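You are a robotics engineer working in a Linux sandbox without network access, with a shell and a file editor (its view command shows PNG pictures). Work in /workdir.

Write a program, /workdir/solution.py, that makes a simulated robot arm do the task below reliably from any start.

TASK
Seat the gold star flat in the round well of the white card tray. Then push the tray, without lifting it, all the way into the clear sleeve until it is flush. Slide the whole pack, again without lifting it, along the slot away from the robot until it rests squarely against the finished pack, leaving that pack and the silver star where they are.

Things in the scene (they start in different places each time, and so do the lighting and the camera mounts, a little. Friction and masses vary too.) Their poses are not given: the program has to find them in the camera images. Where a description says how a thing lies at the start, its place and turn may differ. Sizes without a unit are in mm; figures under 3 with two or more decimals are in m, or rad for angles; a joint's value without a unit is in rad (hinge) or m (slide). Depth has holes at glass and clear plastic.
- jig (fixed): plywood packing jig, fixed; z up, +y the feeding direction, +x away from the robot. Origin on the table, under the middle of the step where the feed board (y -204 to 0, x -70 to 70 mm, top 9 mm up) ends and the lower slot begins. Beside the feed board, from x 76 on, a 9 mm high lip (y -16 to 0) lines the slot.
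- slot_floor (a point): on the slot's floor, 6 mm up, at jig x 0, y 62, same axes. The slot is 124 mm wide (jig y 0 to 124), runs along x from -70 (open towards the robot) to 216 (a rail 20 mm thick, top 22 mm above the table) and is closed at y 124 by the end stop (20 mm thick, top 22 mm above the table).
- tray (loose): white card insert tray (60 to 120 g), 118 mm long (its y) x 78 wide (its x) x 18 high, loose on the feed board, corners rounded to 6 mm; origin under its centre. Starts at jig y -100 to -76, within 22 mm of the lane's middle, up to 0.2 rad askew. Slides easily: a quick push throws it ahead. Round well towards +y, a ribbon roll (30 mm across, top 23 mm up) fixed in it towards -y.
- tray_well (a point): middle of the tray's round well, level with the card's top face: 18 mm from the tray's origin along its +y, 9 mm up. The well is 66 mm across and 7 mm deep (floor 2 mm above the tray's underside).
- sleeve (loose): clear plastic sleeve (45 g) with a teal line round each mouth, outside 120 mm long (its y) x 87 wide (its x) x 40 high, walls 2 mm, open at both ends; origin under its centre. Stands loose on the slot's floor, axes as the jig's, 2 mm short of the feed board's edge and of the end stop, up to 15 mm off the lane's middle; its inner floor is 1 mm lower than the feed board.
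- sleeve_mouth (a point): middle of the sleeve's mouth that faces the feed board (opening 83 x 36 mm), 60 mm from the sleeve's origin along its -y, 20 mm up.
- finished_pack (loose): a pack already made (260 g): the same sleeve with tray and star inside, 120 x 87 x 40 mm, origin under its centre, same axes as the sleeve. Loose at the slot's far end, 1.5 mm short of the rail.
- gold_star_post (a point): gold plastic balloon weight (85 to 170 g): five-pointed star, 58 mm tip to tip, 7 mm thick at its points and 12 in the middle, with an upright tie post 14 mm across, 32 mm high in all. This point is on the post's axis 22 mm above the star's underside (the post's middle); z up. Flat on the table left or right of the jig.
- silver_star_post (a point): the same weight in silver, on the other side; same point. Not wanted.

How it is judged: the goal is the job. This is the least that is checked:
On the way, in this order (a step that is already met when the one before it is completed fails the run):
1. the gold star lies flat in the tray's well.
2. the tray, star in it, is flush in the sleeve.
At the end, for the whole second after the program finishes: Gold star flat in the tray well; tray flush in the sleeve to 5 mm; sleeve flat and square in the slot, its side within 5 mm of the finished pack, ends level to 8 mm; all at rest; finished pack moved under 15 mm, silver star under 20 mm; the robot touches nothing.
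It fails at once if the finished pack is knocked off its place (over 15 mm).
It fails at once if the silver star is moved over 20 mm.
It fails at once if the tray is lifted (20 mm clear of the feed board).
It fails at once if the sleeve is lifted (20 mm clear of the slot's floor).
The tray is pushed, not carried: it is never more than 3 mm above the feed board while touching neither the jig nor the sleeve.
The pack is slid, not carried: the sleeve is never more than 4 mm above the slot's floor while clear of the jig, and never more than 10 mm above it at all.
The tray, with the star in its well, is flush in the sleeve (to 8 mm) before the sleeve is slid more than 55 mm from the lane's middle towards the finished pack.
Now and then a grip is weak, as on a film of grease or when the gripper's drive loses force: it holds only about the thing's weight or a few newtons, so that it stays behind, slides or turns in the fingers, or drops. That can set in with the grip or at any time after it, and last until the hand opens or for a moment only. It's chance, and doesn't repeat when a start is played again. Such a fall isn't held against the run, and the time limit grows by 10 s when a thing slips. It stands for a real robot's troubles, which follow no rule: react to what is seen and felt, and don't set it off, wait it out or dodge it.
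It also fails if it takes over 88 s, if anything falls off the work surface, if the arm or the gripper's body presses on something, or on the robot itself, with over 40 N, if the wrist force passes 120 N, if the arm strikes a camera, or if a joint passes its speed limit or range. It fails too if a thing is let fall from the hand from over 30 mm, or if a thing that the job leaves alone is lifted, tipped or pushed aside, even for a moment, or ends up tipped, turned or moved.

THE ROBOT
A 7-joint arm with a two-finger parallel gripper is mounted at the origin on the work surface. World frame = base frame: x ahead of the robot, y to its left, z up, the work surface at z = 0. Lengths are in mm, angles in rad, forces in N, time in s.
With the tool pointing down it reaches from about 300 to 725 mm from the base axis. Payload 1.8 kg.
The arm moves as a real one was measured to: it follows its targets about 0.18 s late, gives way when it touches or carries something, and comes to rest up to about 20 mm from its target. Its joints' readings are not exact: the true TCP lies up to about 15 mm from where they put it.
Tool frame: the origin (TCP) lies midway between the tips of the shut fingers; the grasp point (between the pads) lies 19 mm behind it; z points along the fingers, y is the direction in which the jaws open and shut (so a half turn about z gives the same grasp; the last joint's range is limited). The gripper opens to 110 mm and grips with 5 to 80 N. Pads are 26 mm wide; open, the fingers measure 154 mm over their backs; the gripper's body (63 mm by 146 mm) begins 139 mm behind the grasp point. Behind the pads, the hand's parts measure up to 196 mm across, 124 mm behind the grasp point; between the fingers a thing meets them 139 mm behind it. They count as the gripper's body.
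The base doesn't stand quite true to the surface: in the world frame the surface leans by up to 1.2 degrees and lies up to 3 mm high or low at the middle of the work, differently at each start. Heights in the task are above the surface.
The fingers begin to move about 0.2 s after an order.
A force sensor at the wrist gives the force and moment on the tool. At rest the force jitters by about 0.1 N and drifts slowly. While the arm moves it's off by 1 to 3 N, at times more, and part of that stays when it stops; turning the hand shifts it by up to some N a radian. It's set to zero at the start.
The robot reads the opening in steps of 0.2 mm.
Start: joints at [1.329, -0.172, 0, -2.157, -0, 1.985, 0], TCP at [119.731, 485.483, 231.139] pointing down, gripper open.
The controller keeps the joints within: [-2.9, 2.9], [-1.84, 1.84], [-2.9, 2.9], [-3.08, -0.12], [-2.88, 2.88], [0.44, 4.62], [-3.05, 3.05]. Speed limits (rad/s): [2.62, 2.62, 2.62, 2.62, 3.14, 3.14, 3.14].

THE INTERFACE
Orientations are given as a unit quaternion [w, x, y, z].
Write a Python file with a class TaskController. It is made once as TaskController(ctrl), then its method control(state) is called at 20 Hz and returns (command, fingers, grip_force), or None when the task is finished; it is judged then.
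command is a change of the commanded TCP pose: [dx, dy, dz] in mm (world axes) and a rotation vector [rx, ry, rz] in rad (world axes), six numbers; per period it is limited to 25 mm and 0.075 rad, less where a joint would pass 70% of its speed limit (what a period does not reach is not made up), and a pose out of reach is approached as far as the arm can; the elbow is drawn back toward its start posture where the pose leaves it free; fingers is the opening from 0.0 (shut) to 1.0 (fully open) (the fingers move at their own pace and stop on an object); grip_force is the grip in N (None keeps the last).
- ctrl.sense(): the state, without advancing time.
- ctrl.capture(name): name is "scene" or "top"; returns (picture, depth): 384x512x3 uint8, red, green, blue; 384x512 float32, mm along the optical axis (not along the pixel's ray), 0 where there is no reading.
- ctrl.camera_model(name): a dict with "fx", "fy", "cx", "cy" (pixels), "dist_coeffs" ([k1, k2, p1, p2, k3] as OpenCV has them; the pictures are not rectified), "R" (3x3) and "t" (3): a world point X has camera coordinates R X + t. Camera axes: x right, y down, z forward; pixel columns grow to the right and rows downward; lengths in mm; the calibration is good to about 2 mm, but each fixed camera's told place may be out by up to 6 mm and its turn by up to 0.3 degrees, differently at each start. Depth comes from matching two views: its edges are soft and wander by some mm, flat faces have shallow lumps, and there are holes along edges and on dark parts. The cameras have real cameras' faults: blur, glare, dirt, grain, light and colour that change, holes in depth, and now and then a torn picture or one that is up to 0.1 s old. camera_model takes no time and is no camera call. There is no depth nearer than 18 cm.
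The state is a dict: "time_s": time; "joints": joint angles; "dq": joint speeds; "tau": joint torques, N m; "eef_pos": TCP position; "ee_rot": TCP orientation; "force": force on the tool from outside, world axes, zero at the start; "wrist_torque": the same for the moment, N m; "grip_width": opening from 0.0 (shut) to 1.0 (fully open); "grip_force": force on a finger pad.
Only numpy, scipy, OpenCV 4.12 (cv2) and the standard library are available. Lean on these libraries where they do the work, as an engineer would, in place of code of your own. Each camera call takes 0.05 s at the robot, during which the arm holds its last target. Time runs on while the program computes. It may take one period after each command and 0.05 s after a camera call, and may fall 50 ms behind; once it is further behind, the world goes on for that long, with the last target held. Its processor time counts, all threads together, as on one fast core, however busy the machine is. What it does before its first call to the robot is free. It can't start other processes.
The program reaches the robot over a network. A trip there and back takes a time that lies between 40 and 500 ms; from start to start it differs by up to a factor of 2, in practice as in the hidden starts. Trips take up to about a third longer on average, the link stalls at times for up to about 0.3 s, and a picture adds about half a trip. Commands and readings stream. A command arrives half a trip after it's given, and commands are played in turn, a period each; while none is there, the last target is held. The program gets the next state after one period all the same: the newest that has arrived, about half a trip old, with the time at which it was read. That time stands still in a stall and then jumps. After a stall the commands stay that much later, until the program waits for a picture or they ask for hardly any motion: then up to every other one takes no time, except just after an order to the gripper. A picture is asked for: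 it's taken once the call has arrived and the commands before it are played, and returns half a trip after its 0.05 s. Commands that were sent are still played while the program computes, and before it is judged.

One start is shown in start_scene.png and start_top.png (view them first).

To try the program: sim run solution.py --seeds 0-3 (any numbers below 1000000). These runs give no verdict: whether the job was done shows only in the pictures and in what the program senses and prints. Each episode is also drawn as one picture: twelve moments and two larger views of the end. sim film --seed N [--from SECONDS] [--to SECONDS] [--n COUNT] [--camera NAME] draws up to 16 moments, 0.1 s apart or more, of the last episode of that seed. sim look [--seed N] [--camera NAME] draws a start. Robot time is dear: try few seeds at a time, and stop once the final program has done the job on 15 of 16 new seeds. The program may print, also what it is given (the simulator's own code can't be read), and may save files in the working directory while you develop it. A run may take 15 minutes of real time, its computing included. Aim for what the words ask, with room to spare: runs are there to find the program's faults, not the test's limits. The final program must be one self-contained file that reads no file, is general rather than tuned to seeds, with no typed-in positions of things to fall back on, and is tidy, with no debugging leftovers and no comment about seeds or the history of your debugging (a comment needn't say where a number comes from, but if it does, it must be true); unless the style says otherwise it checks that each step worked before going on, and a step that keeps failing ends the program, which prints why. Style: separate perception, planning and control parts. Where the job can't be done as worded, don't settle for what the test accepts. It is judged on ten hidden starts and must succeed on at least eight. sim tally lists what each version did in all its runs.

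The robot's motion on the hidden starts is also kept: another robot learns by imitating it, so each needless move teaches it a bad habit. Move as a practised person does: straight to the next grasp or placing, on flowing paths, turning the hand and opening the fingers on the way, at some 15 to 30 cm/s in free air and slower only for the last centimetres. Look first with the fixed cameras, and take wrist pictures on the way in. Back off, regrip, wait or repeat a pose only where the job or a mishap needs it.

View /workdir/start_scene.png

View /workdir/start_top.png

```bash
cd /workdir; ls -la; sim --help; sim run --help; sim look --help; sim film --help; nproc; python3 -c "import numpy, scipy, cv2; print(numpy.__version__, scipy.__version__, cv2.__version__)"
```

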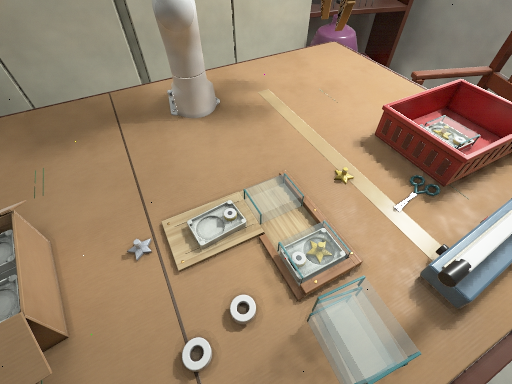

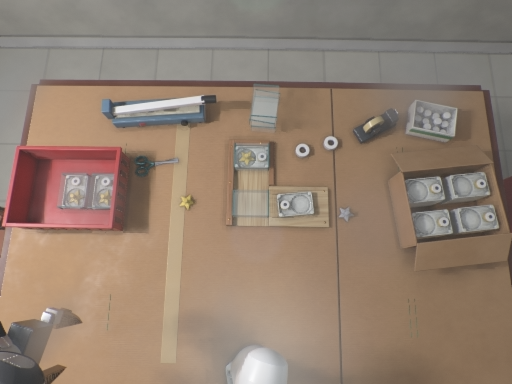

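```text
total 492
drwxr-xr-x  3 agent agent   4096 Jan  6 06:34 .
drwxr-xr-x 23 root  root    4096 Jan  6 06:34 ..
drwxr-xr-x  2 agent agent   4096 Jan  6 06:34 pics
-rw-r--r--  1 agent agent 285402 Jan  1  1970 start_scene.png
-rw-r--r--  1 agent agent 202486 Jan  1  1970 start_top.png
usage: sim [-h] {run,look,film,tally} ...

positional arguments:
  {run,look,film,tally}

options:
  -h, --help            show this help message and exit
usage: sim run [-h] [--seeds SEEDS] [--film] program

positional arguments:
  program

options:
  -h, --help     show this help message and exit
  --seeds SEEDS
  --film
usage: sim look [-h] [--seed SEED] [--camera CAMERA]

options:
  -h, --help       show this help message and exit
  --seed SEED
  --camera CAMERA
usage: sim film [-h] [--seed SEED] [--from START] [--to STOP] [--n N]
                [--camera CAMERA]

options:
  -h, --help       show this help message and exit
  --seed SEED
  --from START
  --to STOP
  --n N
  --camera CAMERA
4
2.3.5 1.16.1 4.12.0
```

```bash
cd /workdir; mkdir -p data; cat > grab.py <<'E'
import numpy as np, pickle, time, os
class TaskController:
    def __init__(s, ctrl):
        s.c=ctrl
        d={'state':ctrl.sense()}
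        for n in ('scene','top'):
            d[n+'_m']=ctrl.camera_model(n)
            d[n]=[]
        for i in range(3):
            for n in ('scene','top'):
                d[n].append(ctrl.capture(n))
                print(ctrl.sense()['time_s'])
        k=len(os.listdir('/workdir/data'))
        pickle.dump(d,open('/workdir/data/g%02d.pkl'%k,'wb'))
        if k==0: print(d['state'],d['scene_m'],d['top_m'])
    def control(s,st): return None
E
time sim run grab.py --seeds 0-7; ls data pics; sim tally
```

```text
seed 0: ran (1.97 s)
  peaks (forces smoothed over 0.04 s; joint_speed as a share of its limit): {'wrist_N': 0.04, 'joint_speed': 0.0}
  printed:
    0.1
    0.2
    0.325
    0.4333
    0.55
    0.65
seed 1: ran (2.33 s)
  peaks (forces smoothed over 0.04 s; joint_speed as a share of its limit): {'wrist_N': 0.03, 'joint_speed': 0.0}
  printed:
    0.1417
    0.3083
    0.475
    0.6417
    0.8167
    0.9833
seed 2: ran (2.11 s)
  peaks (forces smoothed over 0.04 s; joint_speed as a share of its limit): {'wrist_N': 0.05, 'joint_speed': 0.0}
  printed:
    0.1083
    0.2417
    0.375
    0.5167
    0.65
    0.7833
seed 3: ran (2.25 s)
  peaks (forces smoothed over 0.04 s; joint_speed as a share of its limit): {'wrist_N': 0.04, 'joint_speed': 0.0}
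  printed:
    0.125
    0.2833
    0.4417
    0.6
    0.7583
    0.9167
    {'time_s': 0.0, 'joints': array([ 1.32901078e+00, -1.69290762e-01, -8.48825862e-05, -2.15741038e+00,
            1.56946835e-05,  1.98527982e+00,  5.28923607e-06]), 'dq': array([-1.67436414e-04,  6.92794418e-04, -3.78725293e-04, -2.69419772e-04,
           -7.45281286e-05, -7.00719843e-04,  5.51978874e-06]), 'tau': array([ 4.95145570e-01, -2.78282808e+01,  3.85101757e-01,  2.53047948e+01,
            7.95310877e-01,  2.68563249e+00,  2.33705030e-02]), 'eef_pos': array([119.65088352, 485.0327755 , 229.6126827 ]), 'ee_rot': array([ 0.00086428,  0.78725048,  0.61663172, -0.00112664]), 'force': array([0., 0., 0.]), 'wrist_torque': array([-0.00308967, -0.0042952 , -0.00656811]), 'grip_force': 0.0, 'grip_width': 1.0} {'fx': 265.7422222222222, 'fy': 265.7422222222222, 'cx': 255.5, 'cy': 191.5, 'dist_coeffs': array([ 0.001 , -0.0002,  0.    ,  0.    ,  0.    ]), 'R': array([[ 0.45314658,  0.89138754,  0.00929644],
           [ 0.69694618, -0.34775943, -0.62715979],
           [-0.5558095 ,  0.29067443, -0.77883514]]), 't': array([-229.53664958, -356.06451407,  975.73612631])} {'fx': 348.6, 'fy': 347.664, 'cx': 257.3, 'cy': 198.612, 'dist_coeffs': array([-0.05182,  0.05373,  0.00024,  0.00125, -0.01751]), 'R': array([[ 0.08950257, -0.99597842,  0.00403543],
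           [-0.97153126, -0.08819655, -0.21988264],
           [ 0.21935428,  0.01575951, -0.97551798]]), 't': array([ -36.56516982,  510.3630453 , 1095.77653672])}
seed 4: ran (2.24 s)
  peaks (forces smoothed over 0.04 s; joint_speed as a share of its limit): {'wrist_N': 0.04, 'joint_speed': 0.0}
  printed:
    0.125
    0.2833
    0.4417
    0.5917
    0.75
    0.9083
seed 5: ran (1.99 s)
  peaks (forces smoothed over 0.04 s; joint_speed as a share of its limit): {'wrist_N': 0.04, 'joint_speed': 0.0}
  printed:
    0.1
    0.2167
    0.325
    0.4417
    0.5583
    0.675
seed 6: ran (2.13 s)
  peaks (forces smoothed over 0.04 s; joint_speed as a share of its limit): {'wrist_N': 0.04, 'joint_speed': 0.0}
  printed:
    0.1083
    0.25
    0.3833
    0.5167
    0.6583
    0.8
seed 7: ran (2.18 s)
  peaks (forces smoothed over 0.04 s; joint_speed as a share of its limit): {'wrist_N': 0.05, 'joint_speed': 0.0}
  printed:
    0.1083
    0.2667
    0.4
    0.55
    0.7
    0.8417
8 run
data:
g00.pkl
g01.pkl
g02.pkl
g03.pkl
g04.pkl
g05.pkl
g06.pkl
g07.pkl

pics:
version 1, grab.py: 8 runs, on seeds 0-7; peak wrist force 0 N, highest fall 0 mm, largest shift of a thing to be left alone 0 mm
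The program as it stands hasn't run.

real	0m17.898s
user	0m0.021s
sys	0m0.012s
```

```bash
cd /workdir; cat > common.py <<'E'
import numpy as np, cv2, pickle
def load(k): return pickle.load(open('/workdir/data/g%02d.pkl'%k,'rb'))
def proj(m,X):
    X=np.asarray(X,float); sh=X.shape[:-1]
    K=np.array([[m['fx'],0,m['cx']],[0,m['fy'],m['cy']],[0,0,1]])
    Xc=X.reshape(-1,3)@m['R'].T+m['t']
    x=Xc[:,0]/Xc[:,2];y=Xc[:,1]/Xc[:,2];r2=x*x+y*y
    k1,k2,p1,p2,k3=m['dist_coeffs']
    f=1+r2*(k1+r2*(k2+r2*k3))
    u=x*f+2*p1*x*y+p2*(r2+2*x*x); v=y*f+p1*(r2+2*y*y)+2*p2*x*y
    return np.stack([u*m['fx']+m['cx'],v*m['fy']+m['cy']],-1).reshape(*sh,2)
def cloud(m,d):
    K=np.array([[m['fx'],0,m['cx']],[0,m['fy'],m['cy']],[0,0,1]])
    v,u=np.mgrid[:384,:512]
    n=cv2.undistortPoints(np.stack([u,v],-1).reshape(-1,1,2).astype(np.float32),K,m['dist_coeffs']).reshape(384,512,2)
    Xc=np.concatenate([n,np.ones((384,512,1))],-1)*d[...,None]
    X=(Xc-m['t'])@m['R']
    X[d==0]=np.nan
    return X
def ortho(m,img,z,x0=350,x1=850,y0=-380,y1=380,s=1.0):
    xs=np.arange(x1,x0,-s);ys=np.arange(y1,y0,-s)
    Y,X=np.meshgrid(ys,xs)
    uv=proj(m,np.stack([X,Y,np.full_like(X,z)],-1)).astype(np.float32)
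    return cv2.remap(img,uv[...,0],uv[...,1],cv2.INTER_CUBIC)
E
cat > v1.py <<'E'
from common import *
for part in (0,1):
  rows=[]
  for k in range(4*part,4*part+4):
    d=load(k)
    print(k,[(-d[n+'_m']['R'].T@d[n+'_m']['t']).round() for n in ('scene','top')])
    rows.append(np.hstack([ortho(d[n+'_m'],d[n][0][0],9,x0=400,x1=830) for n in ('scene','top')]))
  cv2.imwrite('o%d.png'%part,np.vstack(rows)[...,::-1])
E
python3 v1.py
```

View /workdir/o0.png

View /workdir/o1.png

```text
0 [array([ 894., -203.,  539.]), array([ 259.,   -9., 1181.])]
1 [array([ 887., -197.,  548.]), array([ 276.,  -26., 1164.])]
2 [array([ 898., -211.,  503.]), array([ 2.770e+02, -1.000e+00,  1.187e+03])]
3 [array([ 904., -192.,  532.]), array([ 265.,   -2., 1187.])]
4 [array([ 909., -173.,  534.]), array([ 273.,  -11., 1192.])]
5 [array([ 893., -212.,  529.]), array([ 268.,  -10., 1173.])]
6 [array([ 876., -216.,  510.]), array([ 244.,  -30., 1165.])]
7 [array([ 896., -198.,  537.]), array([ 312.,  -20., 1182.])]
```

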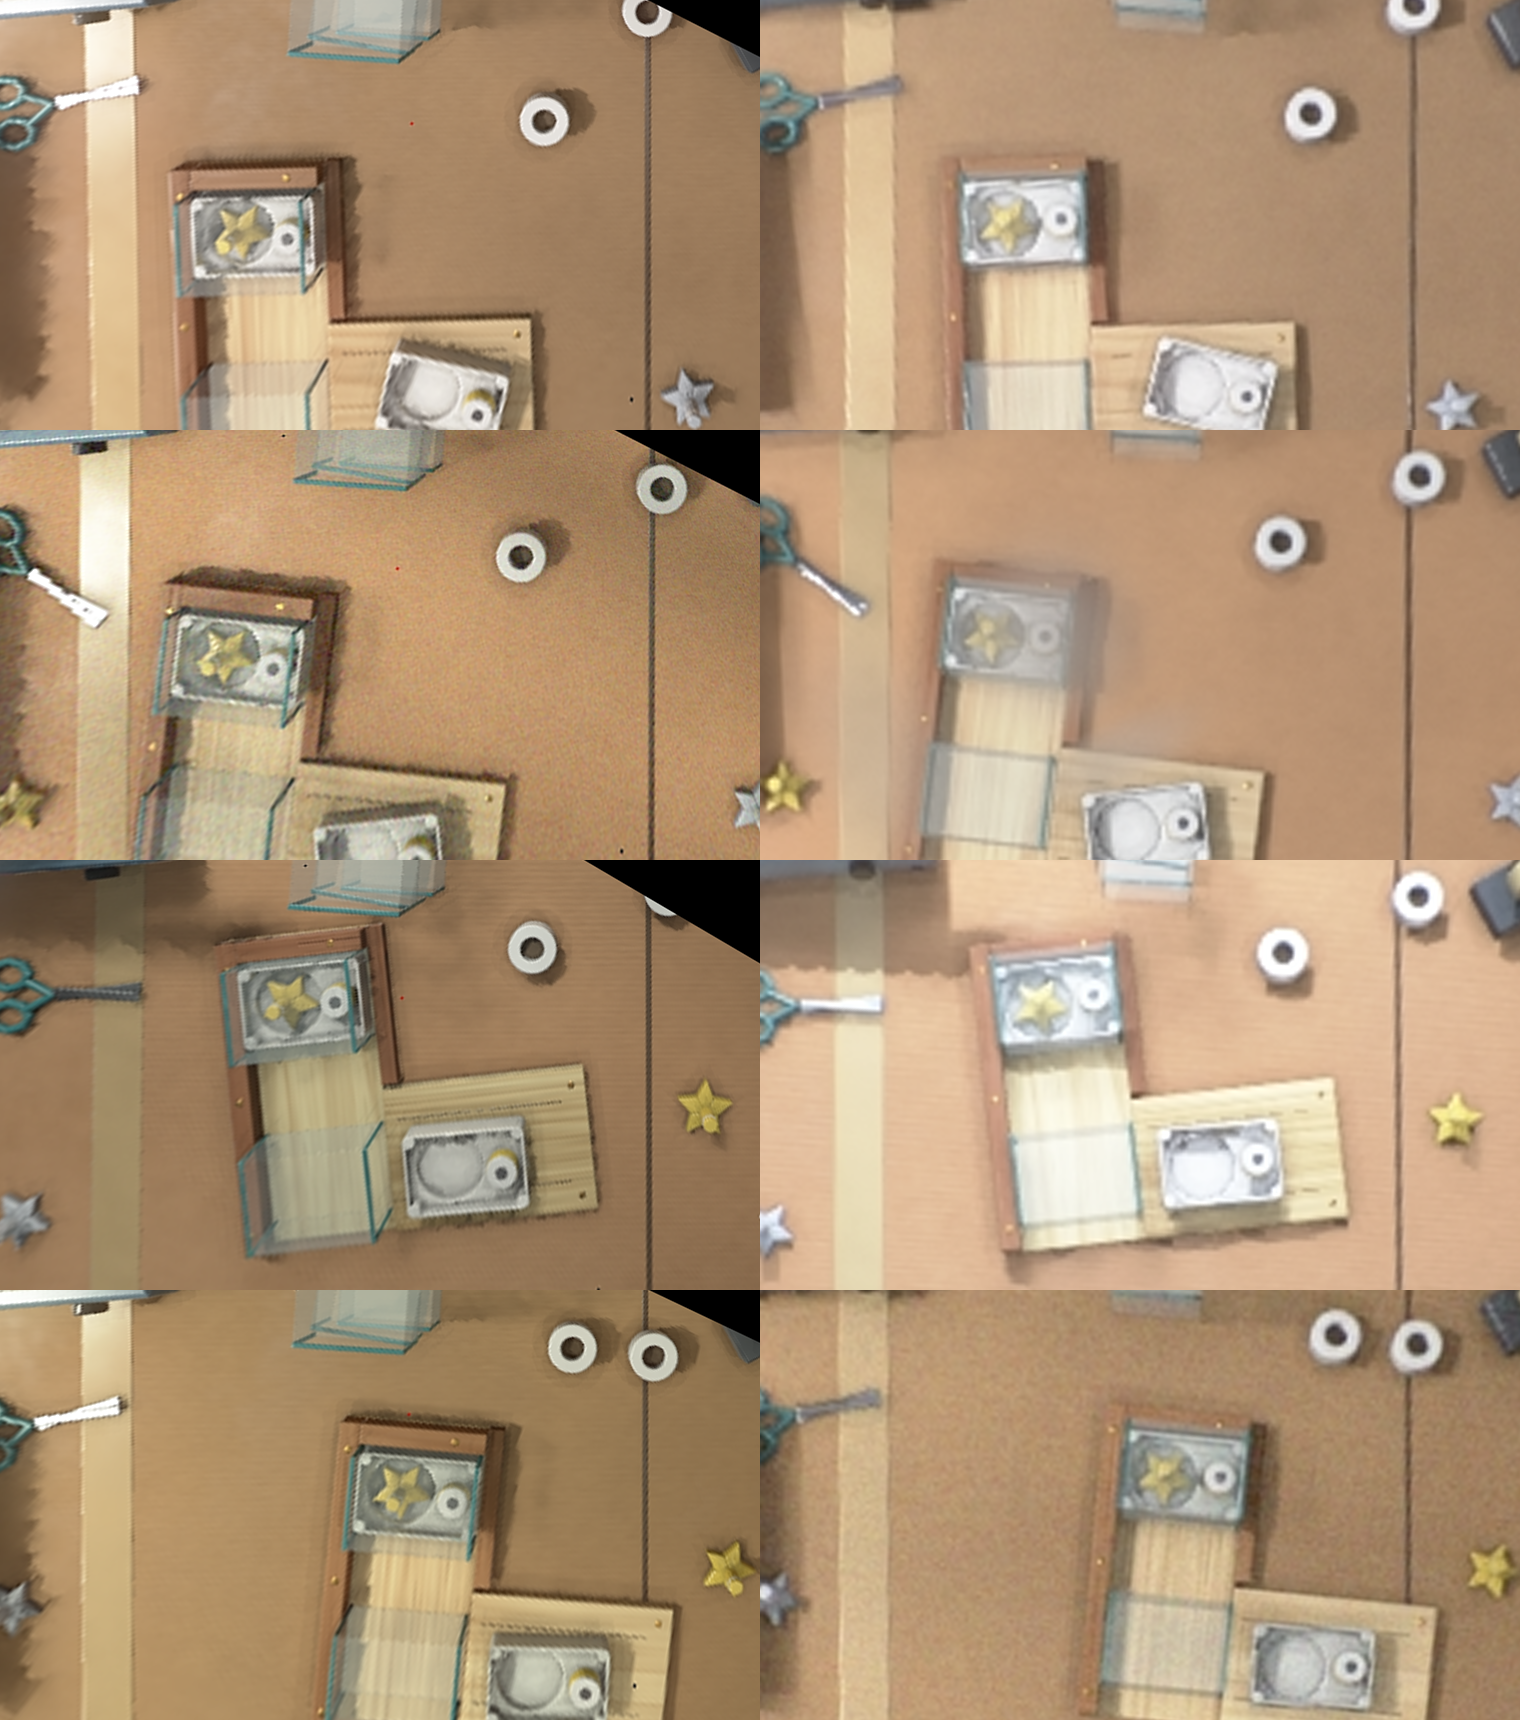

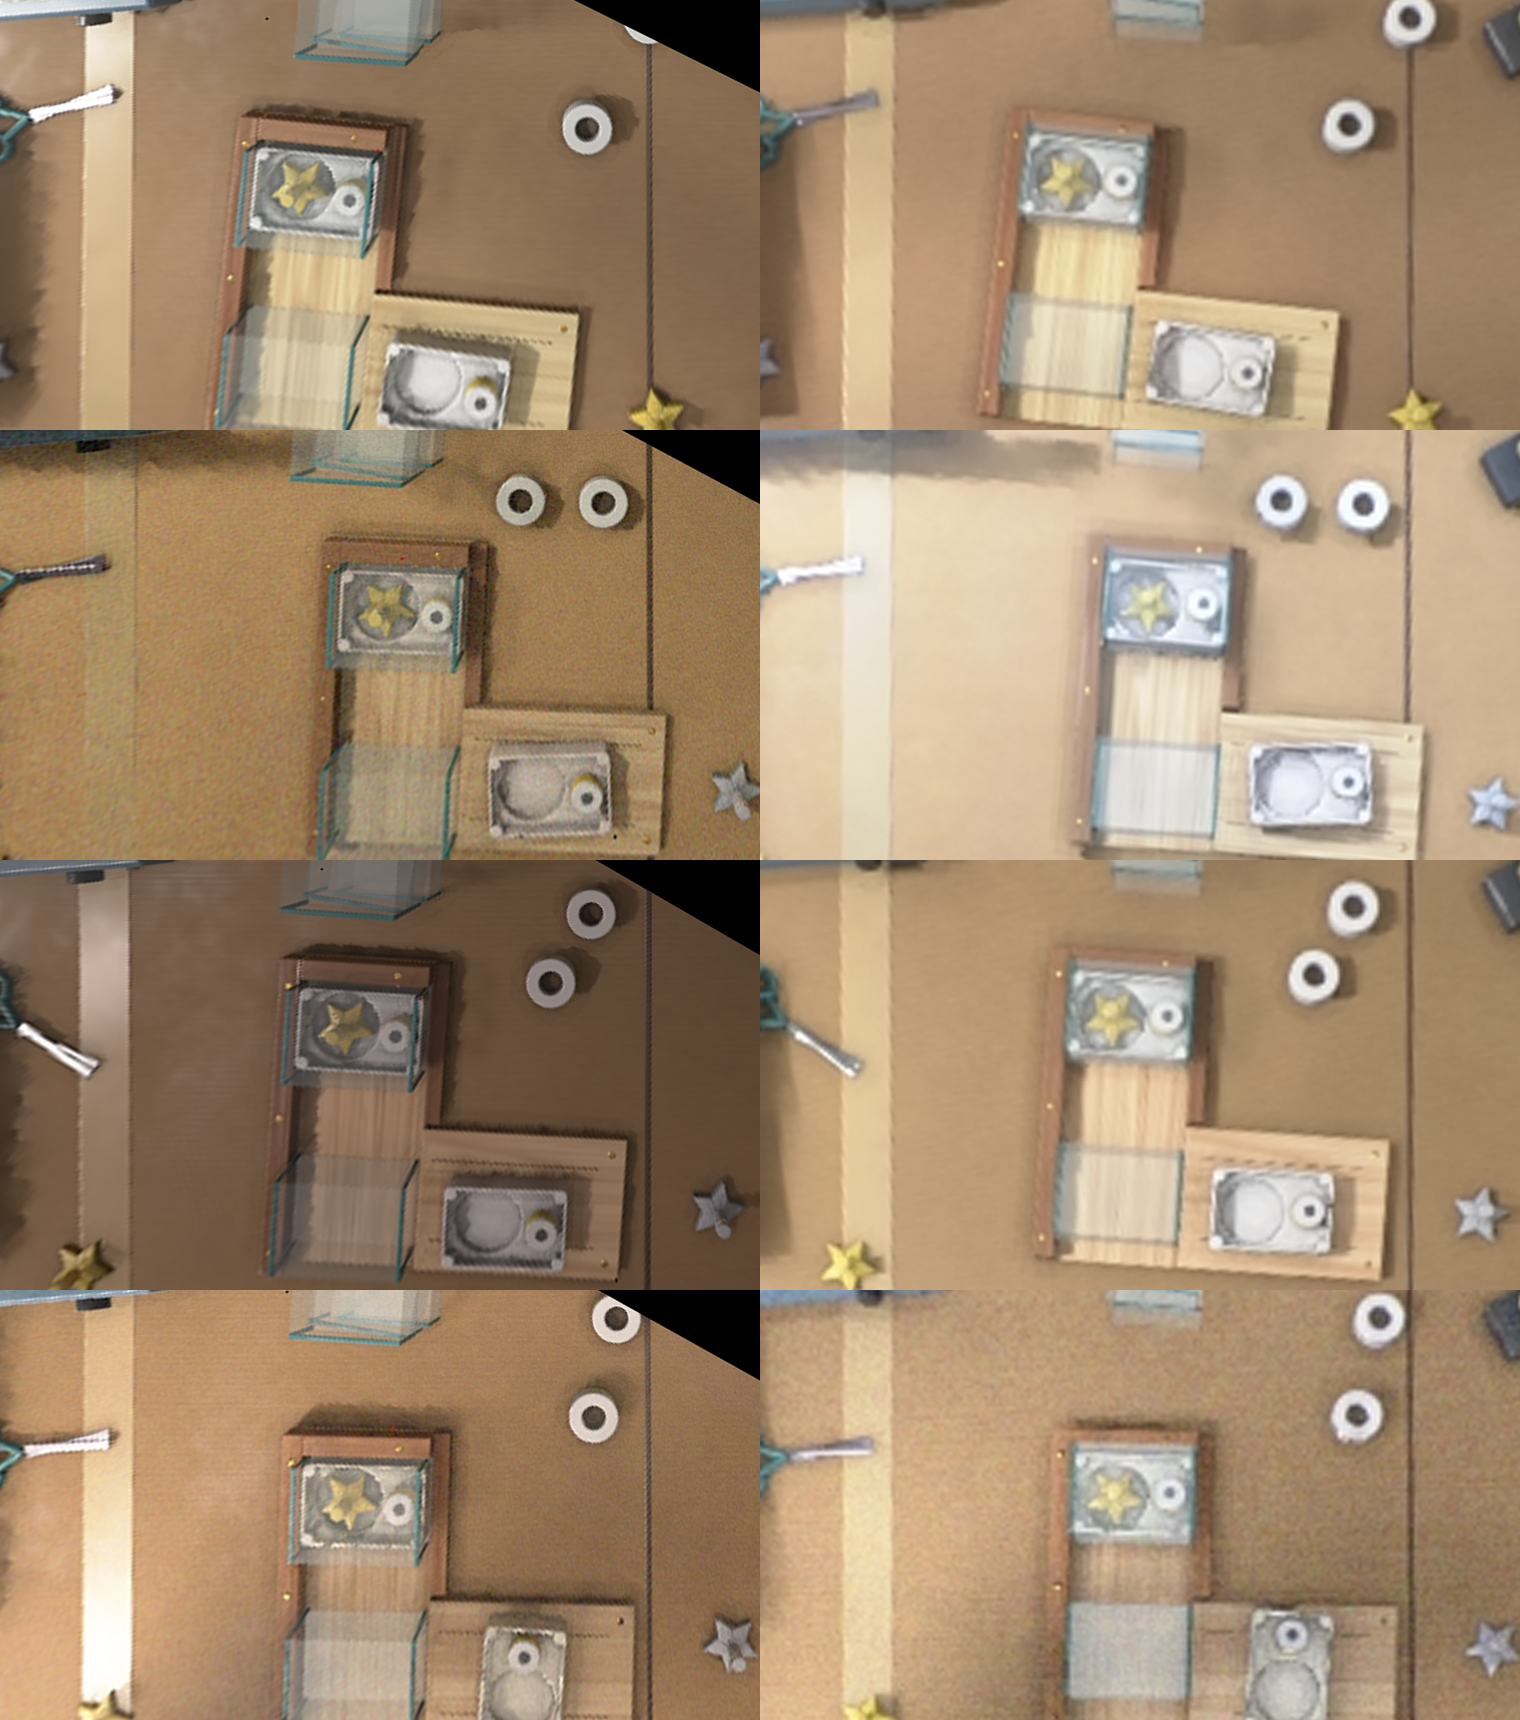

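```bash
cd /workdir; cat > grab.py <<'E'
import numpy as np, pickle, time, os, hashlib
class TaskController:
    def __init__(s, ctrl):
        d={'state':ctrl.sense()}
        for n in ('scene','top'):
            d[n+'_m']=ctrl.camera_model(n)
            d[n]=[]
        for i in range(2):
            for n in ('scene','top'):
                d[n].append(ctrl.capture(n))
        h=hashlib.md5(d['scene_m']['t'].tobytes()).hexdigest()[:6]
        pickle.dump(d,open('/workdir/data/h%s.pkl'%h,'wb'))
        print('id',h)
    def control(s,st): return None
E
sim run grab.py --seeds 0-39 > grab.log; python3 - <<'E'
import re,os
t=open('grab.log').read()
for s,h in re.findall(r'seed (\d+):.*?id (\w+)',t,re.S):
    os.rename('data/h%s.pkl'%h,'data/g%02d.pkl'%int(s))
E
cat > v2.py <<'E'
from common import *
ims=[]
for k in range(40):
    d=load(k)
    im=ortho(d['top_m'],d['top'][0][0],9,x0=300,x1=800,y0=-450,y1=450,s=2.4).copy()
    cv2.putText(im,str(k),(5,20),0,0.7,(0,0,255),2);ims.append(im)
cv2.imwrite('o0.png',np.vstack([np.hstack(ims[i:i+5]) for i in range(0,40,5)])[...,::-1])
E
python3 v2.py; ls pics
```

View /workdir/o0.png

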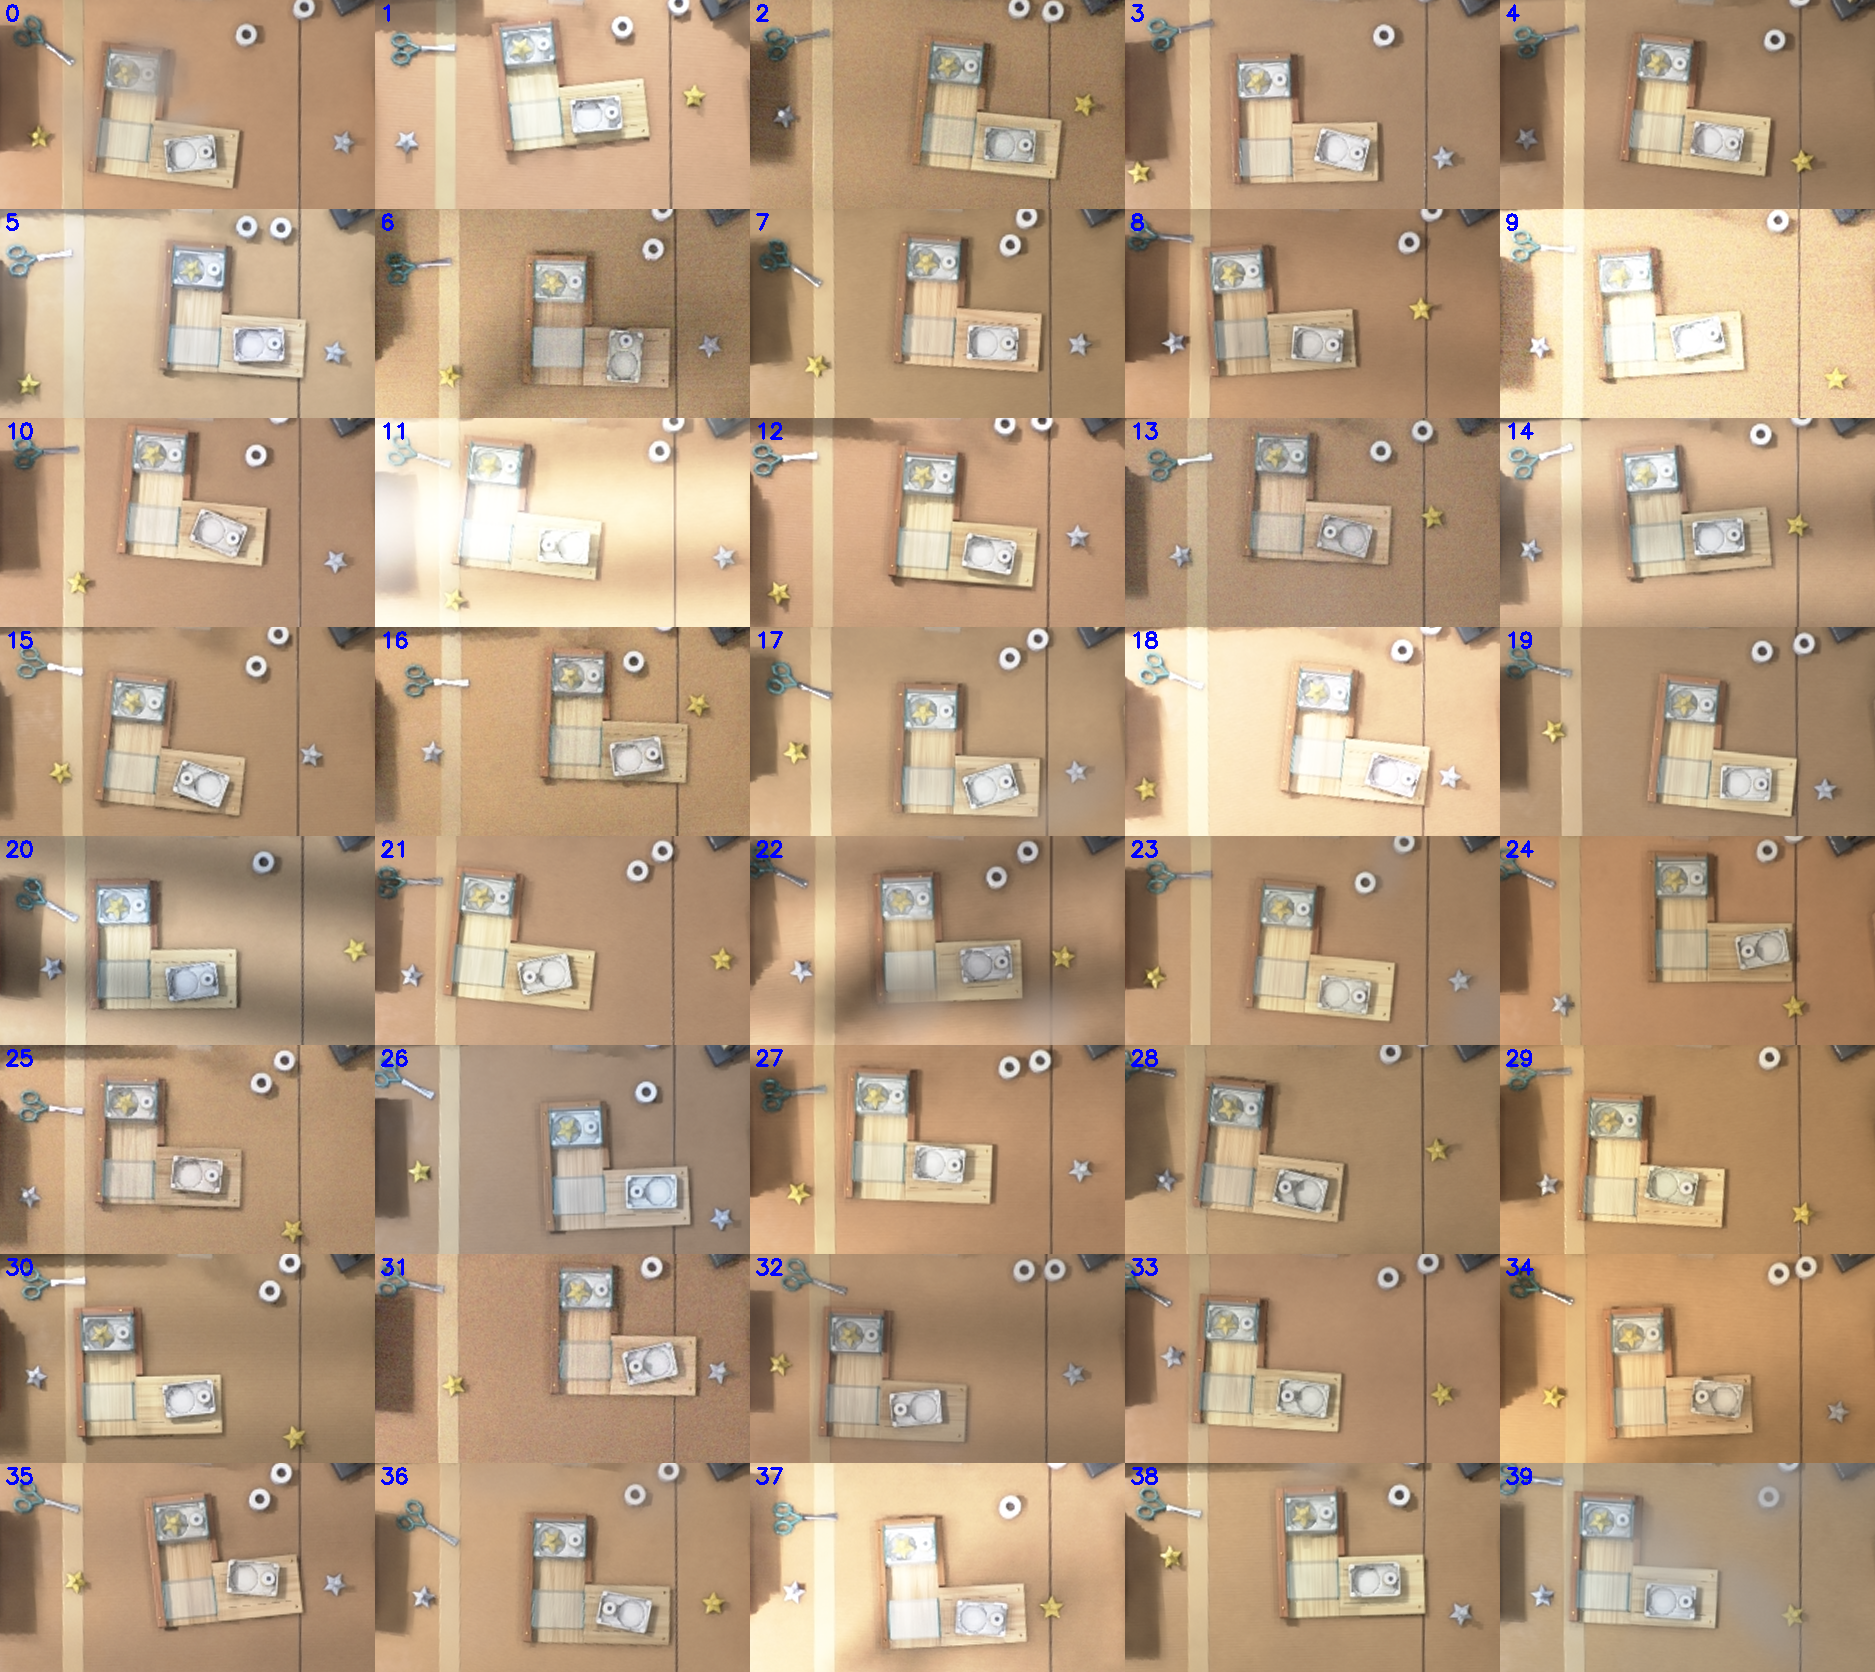

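```bash
cd /workdir; cat > v3.py <<'E'
from common import *
rows=[]
for k in (1,6,11):
    d=load(k); r=[]
    for n in ('scene','top'):
        m=d[n+'_m'];im,dp=d[n][0];X=cloud(m,dp)
        c=proj(m,[520,0,0]).astype(int);w,h=(140,85) if n=='scene' else (112,68)
        sl=np.s_[c[1]-h:c[1]+h,c[0]-w:c[0]+w]
        z=X[...,2];col=cv2.applyColorMap(np.clip((np.nan_to_num(z)+15)*4,0,255).astype(np.uint8),cv2.COLORMAP_TURBO);col[np.isnan(z)]=0
        r.append(cv2.resize(col[sl],(840,510),interpolation=cv2.INTER_NEAREST))
    rows.append(np.hstack(r))
cv2.imwrite('o0.png',np.vstack(rows))
E
python3 v3.py
cat > probe.py <<'E'
import numpy as np, pickle, hashlib
from scipy.spatial.transform import Rotation as Ro
def rot(yaw): # jaw direction yaw
    y=np.array([np.cos(yaw),np.sin(yaw),0]);z=np.array([0,0,-1.]);return Ro.from_matrix(np.stack([np.cross(y,z),y,z],1))
class TaskController:
    def __init__(s, ctrl):
        s.c=ctrl; s.g=s.run(); s.log=[]; s.pics=[]
        st=ctrl.sense(); s.p=st['eef_pos'].copy(); q=st['ee_rot']; s.R=Ro.from_quat([*q[1:],q[0]]); print(s.R.as_matrix())
        s.f=1
    def move(s,p,yaw,T,f,wait=25):
        p0=s.p.copy();rv=(rot(yaw)*s.R.inv()).as_rotvec();n=int(T*20);a0=0;s.f=f
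        for i in range(1,n+1):
            t=i/n;a=t**3*(10-15*t+6*t*t);da=a-a0;a0=a
            s.p=p0+(np.array(p)-p0)*a;s.R=Ro.from_rotvec(rv*da)*s.R
            yield np.r_[(np.array(p)-p0)*da,rv*da]
        for i in range(wait): yield np.zeros(6)
        s.pics.append({'st':s.st,'p':s.p.copy(),'scene':s.c.capture('scene'),'top':s.c.capture('top')})
    def run(s):
        yield from s.move([480,300,70],0,2.5,0.5)
        yield from s.move([480,300,30],1.0,1.5,0.5)
        yield from s.move([500,-100,70],0,2.5,0.0)
        yield from s.move([500,-100,70],1.3,1.5,1.0)
        yield from s.move([500,-300,70],0.8,1.5,0.5)
        yield from s.move([400,-300,30],-0.8,1.8,0.0)
    def control(s,st):
        s.st=st;s.log.append((st,s.p.copy(),s.R.as_quat()))
        try: return next(s.g),s.f,20
        except StopIteration:
            m={n:s.c.camera_model(n) for n in('scene','top')}
            pickle.dump((s.log,s.pics,m),open('/workdir/data/probe.pkl','wb'));return None
E
sim run probe.py --seeds 7; ls pics
```

View /workdir/o0.png

```text
seed 7: ran (21.92 s)
  peaks (forces smoothed over 0.04 s; joint_speed as a share of its limit): {'wrist_N': 37.99, 'joint_speed': 0.47}
  printed:
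    [[ 2.39477233e-01  9.70901730e-01 -6.96137561e-04]
     [ 9.70897734e-01 -2.39478245e-01 -2.78582816e-03]
     [-2.87147519e-03 -8.73596014e-06 -9.99995877e-01]]
seed 7 drawn, picture: /workdir/pics/film_49_7.png
1 run
film_49_7.png
```

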